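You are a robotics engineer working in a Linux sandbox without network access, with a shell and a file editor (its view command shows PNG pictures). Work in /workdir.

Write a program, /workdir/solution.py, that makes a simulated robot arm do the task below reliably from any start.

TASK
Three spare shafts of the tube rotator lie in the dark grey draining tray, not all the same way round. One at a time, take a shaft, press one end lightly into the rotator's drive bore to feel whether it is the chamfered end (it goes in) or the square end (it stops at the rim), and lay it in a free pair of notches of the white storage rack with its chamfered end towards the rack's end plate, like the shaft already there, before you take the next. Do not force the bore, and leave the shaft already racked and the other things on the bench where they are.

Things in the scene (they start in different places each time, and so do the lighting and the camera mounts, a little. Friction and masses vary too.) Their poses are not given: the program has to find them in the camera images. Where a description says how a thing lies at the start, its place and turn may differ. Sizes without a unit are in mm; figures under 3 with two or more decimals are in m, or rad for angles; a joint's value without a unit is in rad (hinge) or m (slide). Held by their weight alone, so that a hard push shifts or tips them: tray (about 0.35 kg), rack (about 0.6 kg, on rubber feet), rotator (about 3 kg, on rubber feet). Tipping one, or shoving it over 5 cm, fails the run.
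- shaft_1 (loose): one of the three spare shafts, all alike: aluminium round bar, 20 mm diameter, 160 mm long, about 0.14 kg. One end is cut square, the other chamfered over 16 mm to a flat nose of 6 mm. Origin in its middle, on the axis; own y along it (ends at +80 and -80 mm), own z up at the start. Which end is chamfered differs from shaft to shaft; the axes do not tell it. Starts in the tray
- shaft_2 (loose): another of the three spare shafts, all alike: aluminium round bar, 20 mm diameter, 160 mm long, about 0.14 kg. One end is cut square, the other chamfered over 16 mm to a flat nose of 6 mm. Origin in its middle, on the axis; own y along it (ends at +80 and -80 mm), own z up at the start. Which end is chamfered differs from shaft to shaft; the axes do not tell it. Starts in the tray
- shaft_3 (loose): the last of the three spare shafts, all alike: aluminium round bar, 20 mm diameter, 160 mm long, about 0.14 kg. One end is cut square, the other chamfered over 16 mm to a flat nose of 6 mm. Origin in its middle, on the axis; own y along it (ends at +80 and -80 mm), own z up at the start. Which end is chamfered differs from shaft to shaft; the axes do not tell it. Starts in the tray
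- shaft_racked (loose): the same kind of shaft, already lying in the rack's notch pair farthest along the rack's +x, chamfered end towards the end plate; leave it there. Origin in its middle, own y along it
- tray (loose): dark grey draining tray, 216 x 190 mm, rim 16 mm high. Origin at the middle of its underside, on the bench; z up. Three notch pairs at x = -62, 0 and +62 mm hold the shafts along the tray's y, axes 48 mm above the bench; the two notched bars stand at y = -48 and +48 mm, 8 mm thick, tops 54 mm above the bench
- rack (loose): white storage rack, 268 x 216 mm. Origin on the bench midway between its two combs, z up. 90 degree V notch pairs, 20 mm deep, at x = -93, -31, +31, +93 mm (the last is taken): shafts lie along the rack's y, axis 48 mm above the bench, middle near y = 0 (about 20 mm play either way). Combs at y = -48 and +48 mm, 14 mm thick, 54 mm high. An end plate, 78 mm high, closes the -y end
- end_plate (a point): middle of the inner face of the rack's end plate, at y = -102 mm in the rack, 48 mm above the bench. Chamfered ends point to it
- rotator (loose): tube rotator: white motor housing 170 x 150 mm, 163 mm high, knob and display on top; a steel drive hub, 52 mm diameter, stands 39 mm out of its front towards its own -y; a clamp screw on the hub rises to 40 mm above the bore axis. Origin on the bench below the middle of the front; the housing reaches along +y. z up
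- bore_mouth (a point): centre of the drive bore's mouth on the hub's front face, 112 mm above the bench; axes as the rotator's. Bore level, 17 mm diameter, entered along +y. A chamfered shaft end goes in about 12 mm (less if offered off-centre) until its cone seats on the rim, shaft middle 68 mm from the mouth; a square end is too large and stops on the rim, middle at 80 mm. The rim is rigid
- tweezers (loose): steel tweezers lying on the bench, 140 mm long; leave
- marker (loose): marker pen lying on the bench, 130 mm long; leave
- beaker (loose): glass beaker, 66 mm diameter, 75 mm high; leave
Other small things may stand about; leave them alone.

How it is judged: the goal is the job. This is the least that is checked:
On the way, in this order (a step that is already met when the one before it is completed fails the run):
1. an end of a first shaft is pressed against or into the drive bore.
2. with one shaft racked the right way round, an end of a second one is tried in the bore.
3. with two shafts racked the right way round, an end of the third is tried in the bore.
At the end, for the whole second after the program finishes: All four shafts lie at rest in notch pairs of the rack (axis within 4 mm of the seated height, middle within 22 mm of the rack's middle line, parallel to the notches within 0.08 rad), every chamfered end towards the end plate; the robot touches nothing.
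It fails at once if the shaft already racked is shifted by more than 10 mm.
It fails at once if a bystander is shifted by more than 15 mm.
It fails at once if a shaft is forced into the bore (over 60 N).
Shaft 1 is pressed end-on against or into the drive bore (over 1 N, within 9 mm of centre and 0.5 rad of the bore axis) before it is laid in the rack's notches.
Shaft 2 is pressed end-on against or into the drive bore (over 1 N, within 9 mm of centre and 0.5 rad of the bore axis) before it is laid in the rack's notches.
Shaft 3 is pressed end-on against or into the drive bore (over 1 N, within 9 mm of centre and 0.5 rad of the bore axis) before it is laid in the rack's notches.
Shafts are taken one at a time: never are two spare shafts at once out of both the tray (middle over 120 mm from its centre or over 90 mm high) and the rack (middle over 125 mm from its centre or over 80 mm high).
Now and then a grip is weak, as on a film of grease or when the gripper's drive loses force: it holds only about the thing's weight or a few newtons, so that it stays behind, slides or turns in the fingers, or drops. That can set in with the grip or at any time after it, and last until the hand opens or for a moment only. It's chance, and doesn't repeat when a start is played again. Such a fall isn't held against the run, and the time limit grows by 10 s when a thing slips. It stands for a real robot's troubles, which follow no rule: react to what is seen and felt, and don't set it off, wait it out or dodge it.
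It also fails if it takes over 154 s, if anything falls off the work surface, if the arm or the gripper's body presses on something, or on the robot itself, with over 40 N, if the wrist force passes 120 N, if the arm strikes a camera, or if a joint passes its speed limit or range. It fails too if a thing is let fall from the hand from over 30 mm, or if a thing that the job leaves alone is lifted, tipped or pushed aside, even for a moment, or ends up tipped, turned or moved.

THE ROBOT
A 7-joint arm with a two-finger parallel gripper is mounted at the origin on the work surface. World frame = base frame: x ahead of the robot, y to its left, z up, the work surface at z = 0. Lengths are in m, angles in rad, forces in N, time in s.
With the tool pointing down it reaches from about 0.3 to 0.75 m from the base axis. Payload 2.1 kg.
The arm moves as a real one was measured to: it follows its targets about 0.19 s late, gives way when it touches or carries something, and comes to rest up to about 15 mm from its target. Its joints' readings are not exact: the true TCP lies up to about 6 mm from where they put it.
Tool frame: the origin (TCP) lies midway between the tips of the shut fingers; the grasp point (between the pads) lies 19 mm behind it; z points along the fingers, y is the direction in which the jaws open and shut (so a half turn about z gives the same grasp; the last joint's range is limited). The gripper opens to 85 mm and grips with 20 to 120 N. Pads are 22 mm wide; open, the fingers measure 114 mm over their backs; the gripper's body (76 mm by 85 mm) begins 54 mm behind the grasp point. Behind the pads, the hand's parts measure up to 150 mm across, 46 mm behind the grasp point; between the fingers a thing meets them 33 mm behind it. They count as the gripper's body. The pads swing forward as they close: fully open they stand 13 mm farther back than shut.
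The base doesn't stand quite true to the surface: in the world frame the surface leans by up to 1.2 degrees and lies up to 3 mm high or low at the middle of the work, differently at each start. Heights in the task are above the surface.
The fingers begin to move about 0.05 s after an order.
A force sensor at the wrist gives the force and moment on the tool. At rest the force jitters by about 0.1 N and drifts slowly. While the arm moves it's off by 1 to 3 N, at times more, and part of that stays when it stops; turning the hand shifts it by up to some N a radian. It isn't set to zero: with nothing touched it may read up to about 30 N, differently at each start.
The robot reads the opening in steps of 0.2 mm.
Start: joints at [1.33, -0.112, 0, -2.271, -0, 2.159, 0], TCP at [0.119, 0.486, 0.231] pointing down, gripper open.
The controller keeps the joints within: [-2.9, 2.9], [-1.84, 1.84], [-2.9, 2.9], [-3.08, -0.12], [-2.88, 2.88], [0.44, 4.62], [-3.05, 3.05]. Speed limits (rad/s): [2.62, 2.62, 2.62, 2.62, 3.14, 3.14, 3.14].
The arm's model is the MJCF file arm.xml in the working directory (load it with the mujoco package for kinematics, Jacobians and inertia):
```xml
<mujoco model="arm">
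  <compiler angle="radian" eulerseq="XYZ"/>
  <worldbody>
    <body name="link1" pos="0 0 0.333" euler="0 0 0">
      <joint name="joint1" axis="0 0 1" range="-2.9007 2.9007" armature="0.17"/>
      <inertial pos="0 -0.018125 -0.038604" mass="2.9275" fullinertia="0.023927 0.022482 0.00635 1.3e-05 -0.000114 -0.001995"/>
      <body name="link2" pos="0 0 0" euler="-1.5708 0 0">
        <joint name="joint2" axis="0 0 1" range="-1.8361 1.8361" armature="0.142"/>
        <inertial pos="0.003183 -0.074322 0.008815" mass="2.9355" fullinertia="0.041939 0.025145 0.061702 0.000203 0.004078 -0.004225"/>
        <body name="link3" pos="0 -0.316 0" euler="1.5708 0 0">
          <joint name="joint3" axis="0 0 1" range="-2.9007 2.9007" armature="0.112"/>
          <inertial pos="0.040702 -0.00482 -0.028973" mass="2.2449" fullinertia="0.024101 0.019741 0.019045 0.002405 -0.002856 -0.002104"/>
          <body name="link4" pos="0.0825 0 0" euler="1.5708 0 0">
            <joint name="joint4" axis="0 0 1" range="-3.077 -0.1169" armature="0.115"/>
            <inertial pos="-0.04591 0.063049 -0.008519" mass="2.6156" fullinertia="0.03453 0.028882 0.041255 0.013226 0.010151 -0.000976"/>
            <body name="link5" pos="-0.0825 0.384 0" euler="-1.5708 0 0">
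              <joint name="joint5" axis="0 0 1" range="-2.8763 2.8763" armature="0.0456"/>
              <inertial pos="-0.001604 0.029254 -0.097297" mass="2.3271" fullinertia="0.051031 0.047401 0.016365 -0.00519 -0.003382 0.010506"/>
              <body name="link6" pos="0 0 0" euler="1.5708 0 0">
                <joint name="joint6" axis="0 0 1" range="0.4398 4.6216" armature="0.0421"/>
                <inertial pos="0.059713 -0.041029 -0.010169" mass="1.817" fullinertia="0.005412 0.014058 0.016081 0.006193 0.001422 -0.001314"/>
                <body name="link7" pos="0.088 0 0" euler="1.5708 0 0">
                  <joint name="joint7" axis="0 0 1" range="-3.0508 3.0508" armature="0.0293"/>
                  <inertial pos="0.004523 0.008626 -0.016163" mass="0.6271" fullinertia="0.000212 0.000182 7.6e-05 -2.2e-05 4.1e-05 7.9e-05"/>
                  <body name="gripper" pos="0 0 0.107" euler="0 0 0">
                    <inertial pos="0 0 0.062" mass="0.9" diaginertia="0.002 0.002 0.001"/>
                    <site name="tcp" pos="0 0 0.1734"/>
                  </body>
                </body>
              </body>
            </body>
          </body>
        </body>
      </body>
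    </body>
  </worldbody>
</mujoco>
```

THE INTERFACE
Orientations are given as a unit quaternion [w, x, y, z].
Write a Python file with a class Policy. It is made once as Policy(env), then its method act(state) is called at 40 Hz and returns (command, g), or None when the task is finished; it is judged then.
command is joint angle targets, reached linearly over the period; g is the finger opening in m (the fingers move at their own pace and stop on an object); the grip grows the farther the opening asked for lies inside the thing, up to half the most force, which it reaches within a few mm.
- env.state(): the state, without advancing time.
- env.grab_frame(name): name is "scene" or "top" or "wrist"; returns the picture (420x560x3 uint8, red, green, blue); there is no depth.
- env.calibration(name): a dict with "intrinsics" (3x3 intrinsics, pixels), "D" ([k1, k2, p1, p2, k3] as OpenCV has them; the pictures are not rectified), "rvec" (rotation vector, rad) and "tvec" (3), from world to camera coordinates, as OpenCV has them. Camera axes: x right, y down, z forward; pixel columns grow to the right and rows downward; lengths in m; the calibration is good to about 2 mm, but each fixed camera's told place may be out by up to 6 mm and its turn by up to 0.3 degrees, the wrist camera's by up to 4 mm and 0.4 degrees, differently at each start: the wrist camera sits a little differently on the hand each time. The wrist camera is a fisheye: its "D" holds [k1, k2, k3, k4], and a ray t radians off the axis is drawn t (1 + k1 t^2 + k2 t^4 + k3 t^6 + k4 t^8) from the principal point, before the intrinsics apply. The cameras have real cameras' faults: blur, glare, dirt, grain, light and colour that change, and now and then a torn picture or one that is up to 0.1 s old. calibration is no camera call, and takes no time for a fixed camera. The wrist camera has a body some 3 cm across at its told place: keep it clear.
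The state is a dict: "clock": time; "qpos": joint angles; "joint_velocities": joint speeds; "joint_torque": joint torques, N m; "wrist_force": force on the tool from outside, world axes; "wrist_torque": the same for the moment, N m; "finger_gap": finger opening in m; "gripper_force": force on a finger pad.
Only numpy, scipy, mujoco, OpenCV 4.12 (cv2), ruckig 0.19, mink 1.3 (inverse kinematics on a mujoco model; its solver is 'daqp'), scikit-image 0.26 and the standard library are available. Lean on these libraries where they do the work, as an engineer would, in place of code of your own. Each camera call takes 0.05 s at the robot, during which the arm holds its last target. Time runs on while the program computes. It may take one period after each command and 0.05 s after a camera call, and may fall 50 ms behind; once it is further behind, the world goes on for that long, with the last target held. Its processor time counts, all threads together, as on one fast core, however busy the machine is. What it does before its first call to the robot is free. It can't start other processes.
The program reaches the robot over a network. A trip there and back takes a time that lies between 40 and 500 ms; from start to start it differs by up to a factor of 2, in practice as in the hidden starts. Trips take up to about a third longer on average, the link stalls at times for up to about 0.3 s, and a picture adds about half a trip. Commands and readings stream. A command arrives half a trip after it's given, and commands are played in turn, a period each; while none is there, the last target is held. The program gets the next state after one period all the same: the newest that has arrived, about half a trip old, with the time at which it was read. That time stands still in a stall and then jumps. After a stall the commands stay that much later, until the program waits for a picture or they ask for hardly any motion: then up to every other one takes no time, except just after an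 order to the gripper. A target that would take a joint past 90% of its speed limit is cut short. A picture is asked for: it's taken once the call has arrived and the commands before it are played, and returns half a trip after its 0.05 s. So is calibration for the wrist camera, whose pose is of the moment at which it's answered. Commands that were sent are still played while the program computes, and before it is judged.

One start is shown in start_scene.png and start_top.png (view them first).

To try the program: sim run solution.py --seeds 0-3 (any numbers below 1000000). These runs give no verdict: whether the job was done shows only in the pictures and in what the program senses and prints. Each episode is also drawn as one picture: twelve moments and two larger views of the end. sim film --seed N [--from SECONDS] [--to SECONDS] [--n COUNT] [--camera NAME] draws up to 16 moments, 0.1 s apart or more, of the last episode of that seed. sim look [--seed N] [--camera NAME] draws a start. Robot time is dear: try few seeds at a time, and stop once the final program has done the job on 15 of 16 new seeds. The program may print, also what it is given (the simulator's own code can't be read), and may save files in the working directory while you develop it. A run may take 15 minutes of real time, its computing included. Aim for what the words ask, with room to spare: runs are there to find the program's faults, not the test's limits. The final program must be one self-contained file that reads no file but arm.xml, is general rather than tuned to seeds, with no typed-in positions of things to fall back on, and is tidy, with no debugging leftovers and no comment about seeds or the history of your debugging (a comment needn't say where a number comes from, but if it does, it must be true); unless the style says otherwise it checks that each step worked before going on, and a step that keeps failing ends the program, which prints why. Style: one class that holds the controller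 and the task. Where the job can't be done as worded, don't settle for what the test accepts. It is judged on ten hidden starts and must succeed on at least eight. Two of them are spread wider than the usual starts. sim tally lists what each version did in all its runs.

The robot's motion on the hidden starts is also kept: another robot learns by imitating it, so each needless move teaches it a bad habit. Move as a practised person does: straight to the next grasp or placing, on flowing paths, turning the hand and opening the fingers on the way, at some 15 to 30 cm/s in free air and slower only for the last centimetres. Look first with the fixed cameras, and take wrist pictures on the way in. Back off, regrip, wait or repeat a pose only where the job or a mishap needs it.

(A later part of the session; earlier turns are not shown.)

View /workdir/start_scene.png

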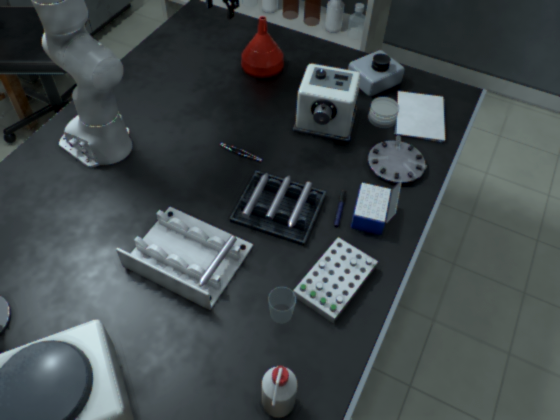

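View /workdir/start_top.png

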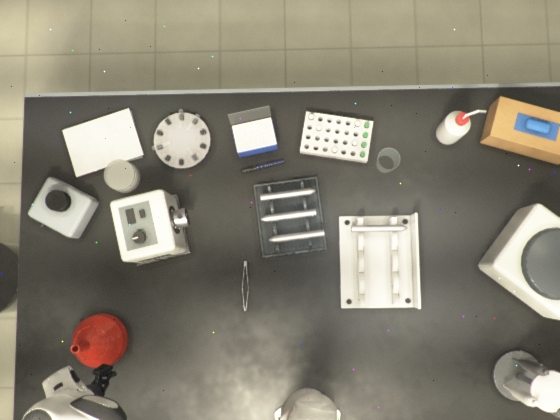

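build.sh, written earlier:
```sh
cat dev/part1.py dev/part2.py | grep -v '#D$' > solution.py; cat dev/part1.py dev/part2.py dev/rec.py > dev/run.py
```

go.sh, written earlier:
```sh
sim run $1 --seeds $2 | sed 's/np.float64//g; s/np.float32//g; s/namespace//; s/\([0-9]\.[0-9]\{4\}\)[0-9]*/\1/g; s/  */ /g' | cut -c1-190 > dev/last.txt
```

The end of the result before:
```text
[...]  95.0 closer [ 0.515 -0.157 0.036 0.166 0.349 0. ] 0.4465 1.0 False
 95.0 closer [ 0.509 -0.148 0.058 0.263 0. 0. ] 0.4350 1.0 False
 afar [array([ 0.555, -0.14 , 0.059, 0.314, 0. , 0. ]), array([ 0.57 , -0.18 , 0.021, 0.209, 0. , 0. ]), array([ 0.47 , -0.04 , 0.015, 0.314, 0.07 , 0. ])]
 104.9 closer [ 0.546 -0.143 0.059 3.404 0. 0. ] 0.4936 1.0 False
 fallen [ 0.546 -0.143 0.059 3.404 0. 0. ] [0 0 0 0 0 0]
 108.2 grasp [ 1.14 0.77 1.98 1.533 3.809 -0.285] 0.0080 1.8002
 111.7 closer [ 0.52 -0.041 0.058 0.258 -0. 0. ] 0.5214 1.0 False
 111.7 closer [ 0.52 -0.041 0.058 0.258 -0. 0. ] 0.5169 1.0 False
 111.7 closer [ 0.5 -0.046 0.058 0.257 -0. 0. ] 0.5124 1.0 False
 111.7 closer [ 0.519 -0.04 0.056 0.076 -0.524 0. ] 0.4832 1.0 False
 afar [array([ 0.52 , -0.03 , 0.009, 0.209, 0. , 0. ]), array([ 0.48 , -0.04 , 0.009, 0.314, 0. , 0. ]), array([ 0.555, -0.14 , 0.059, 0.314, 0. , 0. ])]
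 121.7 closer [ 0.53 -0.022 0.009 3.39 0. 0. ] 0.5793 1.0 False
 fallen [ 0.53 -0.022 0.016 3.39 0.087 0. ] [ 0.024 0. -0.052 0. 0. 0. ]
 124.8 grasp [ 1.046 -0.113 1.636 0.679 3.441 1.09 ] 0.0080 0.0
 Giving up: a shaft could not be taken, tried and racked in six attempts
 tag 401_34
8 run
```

```bash
cd /workdir && cat dev/build.sh dev/go.sh && wc -l dev/part1.py dev/part2.py solution.py && cat dev/part1.py
```

```bash
cd /workdir && sed -n 1,420p dev/part2.py
```

```bash
cd /workdir && sed -n '421,$p' dev/part2.py
```

```text
cat dev/part1.py dev/part2.py | grep -v '#D$' > solution.py; cat dev/part1.py dev/part2.py dev/rec.py > dev/run.py
(cat dev/run.py; echo "SALT=${1:-0}"; cat dev/drop.py) > dev/rundrop.py
sim run $1 --seeds $2 | sed 's/np.float64//g; s/np.float32//g; s/namespace//; s/\([0-9]\.[0-9]\{4\}\)[0-9]*/\1/g; s/  */ /g' | cut -c1-190 > dev/last.txt
   387 dev/part1.py
   719 dev/part2.py
  1093 solution.py
  2199 total
"""Try each spare shaft in the rotator's bore, then rack it with its chamfer to the end plate.

Seeing: things are found by fitting edge models, roughly in the fixed cameras and then closely in
wrist pictures taken on the way in.  Moving: overlapping minimum-jerk strokes, with the joint
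targets led so as to cancel the arm's lag and friction.

All poses are in a level frame (z up from the bench).  The hand frame has its origin at the grasp
point, x towards the wrist camera (along a held shaft), y across the jaws and z up the fingers.
"""
from collections import deque
from itertools import islice
from types import SimpleNamespace

import cv2
import mink
import mujoco
import numpy as np
from ruckig import InputParameter, Ruckig, Trajectory
from scipy import fft, ndimage
from scipy.spatial.transform import Rotation

cv2.setNumThreads(1)
X, Y, Z = np.eye(3)

# The job's dimensions, m.
HALF_LENGTH, RADIUS, NOSE_RADIUS, CHAMFER = 0.080, 0.010, 0.003, 0.016
SEAT_HEIGHT = 0.048
TRAY_NOTCHES = (-0.062, 0.0, 0.062)
RACK_NOTCHES = (0.031, -0.031, -0.093)
RACK_TAKEN = 0.093
MOUTH = np.array([0.0, -0.039, 0.112])
ROTATOR_HEIGHT = 0.163
TRAY_SIZE, TRAY_FLOOR, TRAY_RIM_HEIGHT = np.array([0.108, 0.095]), 0.004, 0.016    # sizes are half sizes
RACK_SIZE, RACK_BASE = np.array([0.134, 0.108]), 0.013
BAR_PLACE, BAR_HEIGHT, NOTCH_BOTTOM = 0.048, 0.054, 0.034
PLATE_FACE, PLATE_HEIGHT = -0.102, 0.078


# ---------------------------------------------------------------------------------------------
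# Edge models.  A row is one sample of an outline: point, tangent, outward direction, radius of the
# rounded surface whose silhouette it is, and contrast (+1 brighter inside, -1 darker, 0 either).

def line(a, b, out, contrast, radius=0.0, step=0.008):
    a, b = np.asarray(a, float), np.asarray(b, float)
    length = np.linalg.norm(b - a)
    count = max(2, round(length / step))
    points = a + np.outer((np.arange(count) + 0.5) / count, b - a)
    return np.c_[points, np.tile(np.r_[(b - a) / length, out, radius, contrast], (count, 1))]


def arc(centre, u, v, radius, contrast, count, degrees=(0, 360)):
    angle = np.radians(np.interp(np.arange(count) + 0.5, (0, count), degrees))[:, None]
    out, tangent = np.cos(angle) * u + np.sin(angle) * v, np.cos(angle) * v - np.sin(angle) * u
    return np.c_[centre + radius * out, tangent, out, np.zeros(count), np.full(count, contrast)]


def rod(a, b, radius, contrast, step=0.008):
    """Both flanks of a level bar."""
    side = np.cross(np.subtract(b, a), Z)
    return np.vstack([line(a, b, s * side, contrast, radius, step) for s in (1, -1)])


def rectangle(x0, x1, y0, y1, z, contrast, radius=0.0):
    return np.vstack([line((x0, y0, z), (x1, y0, z), -Y, contrast, radius),
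                      line((x0, y1, z), (x1, y1, z), Y, contrast, radius),
                      line((x0, y0, z), (x0, y1, z), -X, contrast, radius),
                      line((x1, y0, z), (x1, y1, z), X, contrast, radius)])


def rack_models():
    """The rack's base in plan, and the whole rack."""
    x, y, base, plate = *RACK_SIZE, RACK_BASE, PLATE_HEIGHT
    dots = [arc((i * 0.115, j * 0.086, base), X, Y, 0.0066, -1, 10) for i in (1, -1) for j in (1, -1)]
    sides = [line((s * x, -y, base), (s * x, y, base), s * X, 1, step=0.005) for s in (1, -1)]
    plate_ends = [line((s * x, PLATE_FACE, 0.03), (s * x, PLATE_FACE, plate), s * X, 1, step=0.005) for s in (1, -1)]
    ends = [line((-x, y, base), (x, y, base), Y, 1), line((-x, -0.1095, plate), (x, -0.1095, plate), -Y, 1)]
    return np.vstack([rectangle(-x, x, -y, y, base, 1), *dots]), np.vstack([*dots, *sides, *plate_ends, *ends])


def tray_rim():
    x, y = TRAY_SIZE - 0.0012
    return np.vstack([rectangle(-x - 0.003, x + 0.003, -y - 0.003, y + 0.003, TRAY_RIM_HEIGHT, 1),
                      rectangle(-x + 0.003, x - 0.003, -y + 0.003, y - 0.003, TRAY_RIM_HEIGHT, -1)])


def tray_shafts(notches):
    """The bright backs of the shafts in the given tray notches."""
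    return np.vstack([rod((x, -0.064, SEAT_HEIGHT), (x, 0.064, SEAT_HEIGHT), 0.008, 1) for x in notches])


def loose_shaft(radius, contrast):
    """A shaft along x, either way round."""
    ends = [line((s * 0.079, -0.003, 0), (s * 0.079, 0.003, 0), s * X, contrast, step=0.001) for s in (1, -1)]
    return np.vstack([rod(-0.070 * X, 0.070 * X, radius, contrast, 0.005), *ends])


def rotator_models():
    """The rotator's top in plan, the whole rotator, and what the wrist camera sees of its front."""
    top, r = ROTATOR_HEIGHT, 0.0074
    x, front, back = 0.085 - r, r, 0.150 - r
    panel = rectangle(-0.059, 0.059, 0.042, 0.126, top, -1)
    display = rectangle(0.010, 0.050, 0.086, 0.108, top, -1)
    plan = np.vstack([rectangle(-x, x, front, back, top - r, 1, r), panel, display])
    hub = np.vstack([arc(MOUTH, X, Z, 0.0256, -1, 36), arc(MOUTH[2] * Z, X, Z, 0.0403, -1, 20, (10, 170)),
                     *[arc((0, -0.0043, MOUTH[2]), X, Z, 0.0403, -1, 6, span) for span in ((-35, 0), (180, 215))]])
    sides = [line((s * x, 0.012, top - r), (s * x, 0.080, top - r), s * X, 1, r, 0.004) for s in (1, -1)]
    corners = [line((s * x, front, 0.040), (s * x, front, 0.150), s * X, 0, r, 0.005) for s in (1, -1)]
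    return plan, np.vstack([plan, hub]), np.vstack([hub, *sides, *corners])


RACK_PLAN, RACK = rack_models()
TRAY_RIM = tray_rim()
FULL_TRAY = np.vstack([TRAY_RIM, tray_shafts(TRAY_NOTCHES)])
ROTATOR_PLAN, ROTATOR, ROTATOR_FRONT = rotator_models()
SHAFT_ON_DARK = loose_shaft(0.0075, 1)                                          # only its bright back shows
SHAFT_ON_WHITE = np.vstack([loose_shaft(RADIUS, -1), rod(-0.070 * X, 0.070 * X, 0.004, 1, 0.005)])
SHAFT_FLANKS = rod(0.025 * X, 0.055 * X, RADIUS, 0, 0.002)


def turn(pose):
    """Rotation of a pose [x, y, z, yaw, pitch, roll]."""
    return Rotation.from_euler("ZYX", pose[3:]).as_matrix()


def point(pose, local):
    return pose[:3] + turn(pose) @ local


def compose(outer, inner):
    angles = Rotation.from_matrix(turn(outer) @ turn(inner)).as_euler("ZYX")
    return np.r_[point(outer, inner[:3]), angles]


def relative(outer, pose):
    back = turn(outer).T
    return np.r_[back @ (pose[:3] - outer[:3]), Rotation.from_matrix(back @ turn(pose)).as_euler("ZYX")]


def placed(model, pose):
    moved = np.c_[(model[:, :9].reshape(-1, 3) @ turn(pose).T).reshape(-1, 9), model[:, 9:]]
    moved[:, :3] += pose[:3]
    return moved


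def shifted(pose, offset):
    return pose + np.r_[offset, 0, 0, 0]


def wrap(angle, period=2 * np.pi):
    return (angle + period / 2) % period - period / 2


def unit(v):
    return v / np.maximum(np.linalg.norm(v, axis=-1, keepdims=True), 1e-12)


# ---------------------------------------------------------------------------------------------
# Pictures, and fitting models to them.

def make_view(picture, lens, rotation, eye, clear=None):
    """A picture's gradients with its camera; `rotation` takes camera axes to the level frame, and
    `clear` marks the pixels that count."""
    clear = np.ones(picture.shape[:2], np.uint8) if clear is None else clear
    grey = np.sqrt(cv2.cvtColor(picture, cv2.COLOR_RGB2GRAY).astype(np.float32) + 4)
    smooth = cv2.GaussianBlur(grey, (0, 0), 0.9)
    slope = np.dstack([cv2.Sobel(smooth, cv2.CV_32F, *d, scale=1 / 8) for d in ((1, 0), (0, 1))])
    size = cv2.magnitude(slope[..., 0], slope[..., 1])
    weak = 3 * np.median(size[100:320:3, 140:420:3]) + 0.02
    return SimpleNamespace(K=lens["intrinsics"], D=lens["D"], rotation=rotation, eye=eye, grey=smooth,
                           slope=slope, weak=weak, clear=clear,
                           edges=slope * (clear / np.hypot(size, weak)).astype(np.float32)[..., None])


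def project(view, points):
    p = (points - view.eye) @ view.rotation
    off_axis = np.maximum(np.hypot(p[..., 0], p[..., 1]), 1e-9)
    if len(view.D) == 4:
        t = np.minimum(np.arctan2(off_axis, p[..., 2]), 1.6)
        r = t * np.polyval(np.r_[view.D[::-1], 1], t * t)
    else:
        t = off_axis / p[..., 2]
        r = t * np.polyval(np.r_[view.D[[4, 1, 0]], 1], t * t)
    return p[..., :2] * (r / off_axis)[..., None] * np.diag(view.K)[:2] + view.K[:2, 2]


def sample(image, pixels, method=cv2.INTER_LINEAR):
    return cv2.remap(image, np.atleast_3d(pixels).astype(np.float32), None, method)


def outline(view, model):
    """Where a placed model's edges lie in space as the view sees them, and their outward sides."""
    tangent, radius = model[:, 3:6], model[:, 9:10]
    ray = model[:, :3] - view.eye
    ray -= tangent * np.sum(ray * tangent, axis=1, keepdims=True)
    side = unit(np.cross(tangent, ray))
    side *= np.sign(np.sum(side * model[:, 6:9], axis=1, keepdims=True))
    lean = np.minimum(radius / np.linalg.norm(ray, axis=1, keepdims=True), 0.9)
    return model[:, :3] + radius * (side * np.sqrt(1 - lean ** 2) - unit(ray) * lean), side


def draw(view, model):
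    """Pixels and outward normals of a placed model, and which of them are in plain sight."""
    points, side = outline(view, model)
    pixels = project(view, points)
    normals = unit(project(view, points + 1e-4 * side) - pixels)
    return pixels, normals, sample(view.clear, pixels[None], cv2.INTER_NEAREST)[0] > 0


def agreement(field, normals, contrast):
    fall = -np.sum(field * normals, axis=-1)
    return np.where(contrast == 0, np.abs(fall), fall * contrast)


def scan(view, model, shifts):
    """How well a placed model fits the picture's edges at each of many shifts in space, -1 to 1."""
    model = model[::2] if len(shifts) > 500 else model
    pixels = project(view, outline(view, model)[0] + shifts[:, None])
    return agreement(sample(view.edges, pixels), draw(view, model)[1], model[:, 10]).mean(axis=1)


def grid(reach, step):
    axes = [np.arange(-round(r / step), round(r / step) + 1) * step for r in reach]
    return np.stack(np.meshgrid(*axes), axis=-1).reshape(-1, 3)


def nearest_edges(view, model, reach):
    """For each model sample: the best edge within `reach` pixels along its normal, and a weight."""
    pixels, normals, seen = draw(view, model)
    steps = np.arange(-reach, reach + 0.1, 0.5)
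    field = sample(view.slope, pixels + steps[:, None, None] * normals)
    strength = agreement(field, normals, model[:, 10])
    before, here, after = strength[:-2], strength[1:-1], strength[2:]
    peaks = np.where((here > before) & (here >= after), np.maximum(here, 0), 0)
    best = np.argmax(peaks * np.exp(-(steps[1:-1, None] / reach) ** 2), axis=0), np.arange(len(model))
    bend = np.minimum(before[best] - 2 * here[best] + after[best], -1e-6)
    offset = steps[1:-1][best[0]] + 0.25 * np.clip((before[best] - after[best]) / bend, -1, 1)
    weight = seen * peaks[best] ** 2 / (peaks[best] ** 2 + view.weak ** 2)
    return pixels + offset[:, None] * normals, normals, weight, seen


def fit(view, model, pose, spread, search=(0, 0, 0), step=0.003):
    """Fit a model's pose to a picture; returns the pose and the share of the edges that agree.

    `spread` says how far each pose element may be out (0: known), `search` how far to look
    along the model's own axes first.
    """
    free, spread = np.flatnonzero(spread), np.asarray(spread)
    shifts = grid(search, step) @ turn(pose).T
    offset = np.r_[shifts[np.argmax(scan(view, placed(model, pose), shifts))], 0, 0, 0]
    change = offset[free] / spread[free]

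    def pose_at(change):
        moved = pose.copy()
        moved[free] += change * spread[free]
        return moved

    def pixels_at(change):
        return project(view, outline(view, placed(model, pose_at(change)))[0])

    for reach in (4.0, 3.0, 2.0, 2.0):
        found, normals, weight, seen = nearest_edges(view, placed(model, pose_at(change)), reach)
        pixels = pixels_at(change)
        miss = np.sum((found - pixels) * normals, axis=1)
        jacobian = np.array([np.sum((pixels_at(change + 0.01 * d) - pixels) * normals, axis=1) / 0.01
                             for d in np.eye(len(free))]).T
        update = np.zeros(len(free))
        for _ in range(6):
            trust = weight / (1 + ((miss - jacobian @ update) / (0.3 * reach)) ** 2) ** 2
            update = np.linalg.solve(jacobian.T * trust @ jacobian + np.eye(len(free)),
                                     jacobian.T @ (trust * miss) - change)
        change = change + update
    agrees = weight * (np.abs(miss - jacobian @ update) < 1.2)
    return pose_at(change), agrees.sum() / max(seen.sum(), 0.3 * len(model))


def read_end(view, shaft, reach):
    """Measure the front end of a shaft against a dark ground; None if there is no shaft.

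    Gives how far the tip lies `ahead` of and `aside` from where the pose puts it, whether the ground
    about it is `plain`, and its `taper`: the width just behind the tip over that of the body.
    """
    along, across = np.arange(0.026, HALF_LENGTH + reach, 0.0005), np.linspace(-0.030, 0.030, 121)
    axis = turn(shaft) @ X
    side = unit(np.cross(view.eye - shaft[:3], axis))
    strip = sample(view.grey, project(view, shaft[:3] + along[:, None, None] * axis + across[:, None] * side))
    core, span = np.abs(across) < 0.0062, np.abs(across) < 0.0162
    smooth = ndimage.uniform_filter1d(strip, 7, axis=1)
    beside = np.maximum(*(smooth[:, np.searchsorted(across, offset)] for offset in (-0.017, 0.017)))
    ridge = smooth[:, core].max(axis=1) - beside
    contrast = np.median(ridge[:40])
    if contrast < 1.0:
        return None
    tip = np.argmax(np.cumsum(np.minimum(ridge / contrast, 1) - 0.24))
    if not 40 <= tip < len(along) - 1:
        return None
    grounds = [np.percentile(strip[:, s * across > 0.015], 40, axis=1) for s in (-1, 1)]
    excess = strip - np.linspace(*grounds, len(across)).T

    def section(first, last):
        profile = excess[max(tip - first, 0):tip - last].mean(axis=0)
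        cover = np.clip((profile / max(profile[core].max(), 0.1) - 0.15) / 0.45, 0, 1) * span
        return cover.sum(), cover @ across / max(cover.sum(), 1)

    (nose, nose_middle), (body, body_middle) = section(11, 3), section(56, 34)
    clutter = np.ptp(beside[tip - 24:tip + 8])
    return SimpleNamespace(ahead=along[tip] - HALF_LENGTH, aside=(nose_middle + body_middle) / 2,
                           plain=clutter < 0.35 * contrast, taper=nose / max(body, 1))


def without(view, shafts, radius, outlines=()):
    """The view with everything within `radius` of the given shafts' axes blanked out, and the edges
    of the given placed models."""
    clear = view.clear.copy()
    for model in outlines:
        for pixel in draw(view, model)[0].round().astype(int):
            cv2.circle(clear, pixel, 4, 0, -1)
    for shaft in shafts:
        pixels = draw(view, placed(rod(-HALF_LENGTH * X, HALF_LENGTH * X, radius, 0), shaft))[0]
        cv2.fillConvexPoly(clear, cv2.convexHull(pixels.round().astype(np.int32)), 0)
    return SimpleNamespace(**{**vars(view), "clear": clear, "edges": view.edges * clear[..., None]})


def match_shaft(view, model, guess):
    """The pose near a guess at which a loose shaft's model fits best, and the score."""
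    shifts, matches = grid((0.030, 0.020, 0), 0.002), []
    for yaw in np.radians(np.arange(-9, 10, 3)):
        pose = guess + [0, 0, 0, yaw, 0, 0]
        moves = shifts @ turn(pose * [1, 1, 1, 1, 0, 0]).T
        scores = scan(view, placed(model, pose), moves)
        matches.append((shifted(pose, moves[np.argmax(scores)]), scores.max()))
    return max(matches, key=lambda match: match[1])


# ---------------------------------------------------------------------------------------------
# Searching the whole bench: plan outlines are correlated with pictures redrawn as seen from above.

CELL, CELLS, CORNER = 0.005, (160, 288), np.array([0.10, -0.72])
BENCH = CORNER + CELL * np.moveaxis(np.indices(CELLS), 0, -1)


def plan_spectra(plan, span):
    """Spectra of a plan outline's edge normals, turned in steps through `span`."""
    yaws, spectra = np.arange(0, span - 1e-6, np.radians(6)), []
    for yaw in yaws:
        model = placed(plan, np.array([0, 0, 0, yaw, 0, 0]))
        out = unit(model[:, 6:8])
        cells = np.round((model[:, :2] + out * model[:, 9:10]) / CELL).astype(int)
        image = np.zeros((2, *CELLS), np.float32)
        for axis in (0, 1):
            np.add.at(image[axis], tuple(cells.T), -out[:, axis] * model[:, 10] / len(model))
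        spectra.append(np.conj(fft.rfft2(image)))
    return yaws, np.array(spectra)


def plan_scores(view, spectra, height):
    """How well a plan outline at a height fits the view, for each turn and bench cell."""
    pixels = project(view, np.dstack([BENCH, np.full(CELLS, height)]))
    slope = np.array(np.gradient(cv2.GaussianBlur(sample(view.grey, pixels), (0, 0), 0.8)))
    seen = cv2.erode(sample(view.clear, pixels, cv2.INTER_NEAREST), np.ones((5, 5), np.uint8))
    field = fft.rfft2(seen * slope / np.hypot(np.hypot(*slope), np.float32(2 * view.weak)))
    return fft.irfft2(spectra[:, 0] * field[0] + spectra[:, 1] * field[1], CELLS)


def widen(scores):
    return np.array([cv2.dilate(layer, np.ones((3, 3), np.uint8)) for layer in scores])


def best_places(scores, yaws, count):
    """Poses at the highest separate peaks of plan scores, each with its score."""
    best, places = ndimage.uniform_filter(scores.max(axis=0), 3), []
    for _ in range(count):
        i, j = np.unravel_index(np.argmax(best), CELLS)
        places.append((np.r_[BENCH[i, j], 0, yaws[np.argmax(scores[:, i, j])], 0, 0], best[i, j]))
        best[max(i - 3, 0):i + 4, max(j - 3, 0):j + 4] = -np.inf
    return places


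def locate(views, templates, height, model, turns):
    """Pose of a thing that stands on the bench and the quality of its fit, from the fixed views."""
    yaws, spectra = templates
    scores = sum(widen(plan_scores(view, spectra, height)) for view in views)
    shifts = grid((0.015, 0.015, 0), 0.003)
    guesses = [place + [0, 0, 0, extra, 0, 0] for place, _ in best_places(scores, yaws, 4) for extra in turns]
    guess = max(guesses, key=lambda g: sum(scan(view, placed(model, g), shifts).max() for view in views))
    poses, qualities = zip(*[fit(view, model, guess, (0.02, 0.02, 0, 0.08, 0, 0), (0.015, 0.015, 0))
                             for view in views])
    return np.average(poses, axis=0, weights=np.power(qualities, 2) + 1e-6), max(qualities)
```

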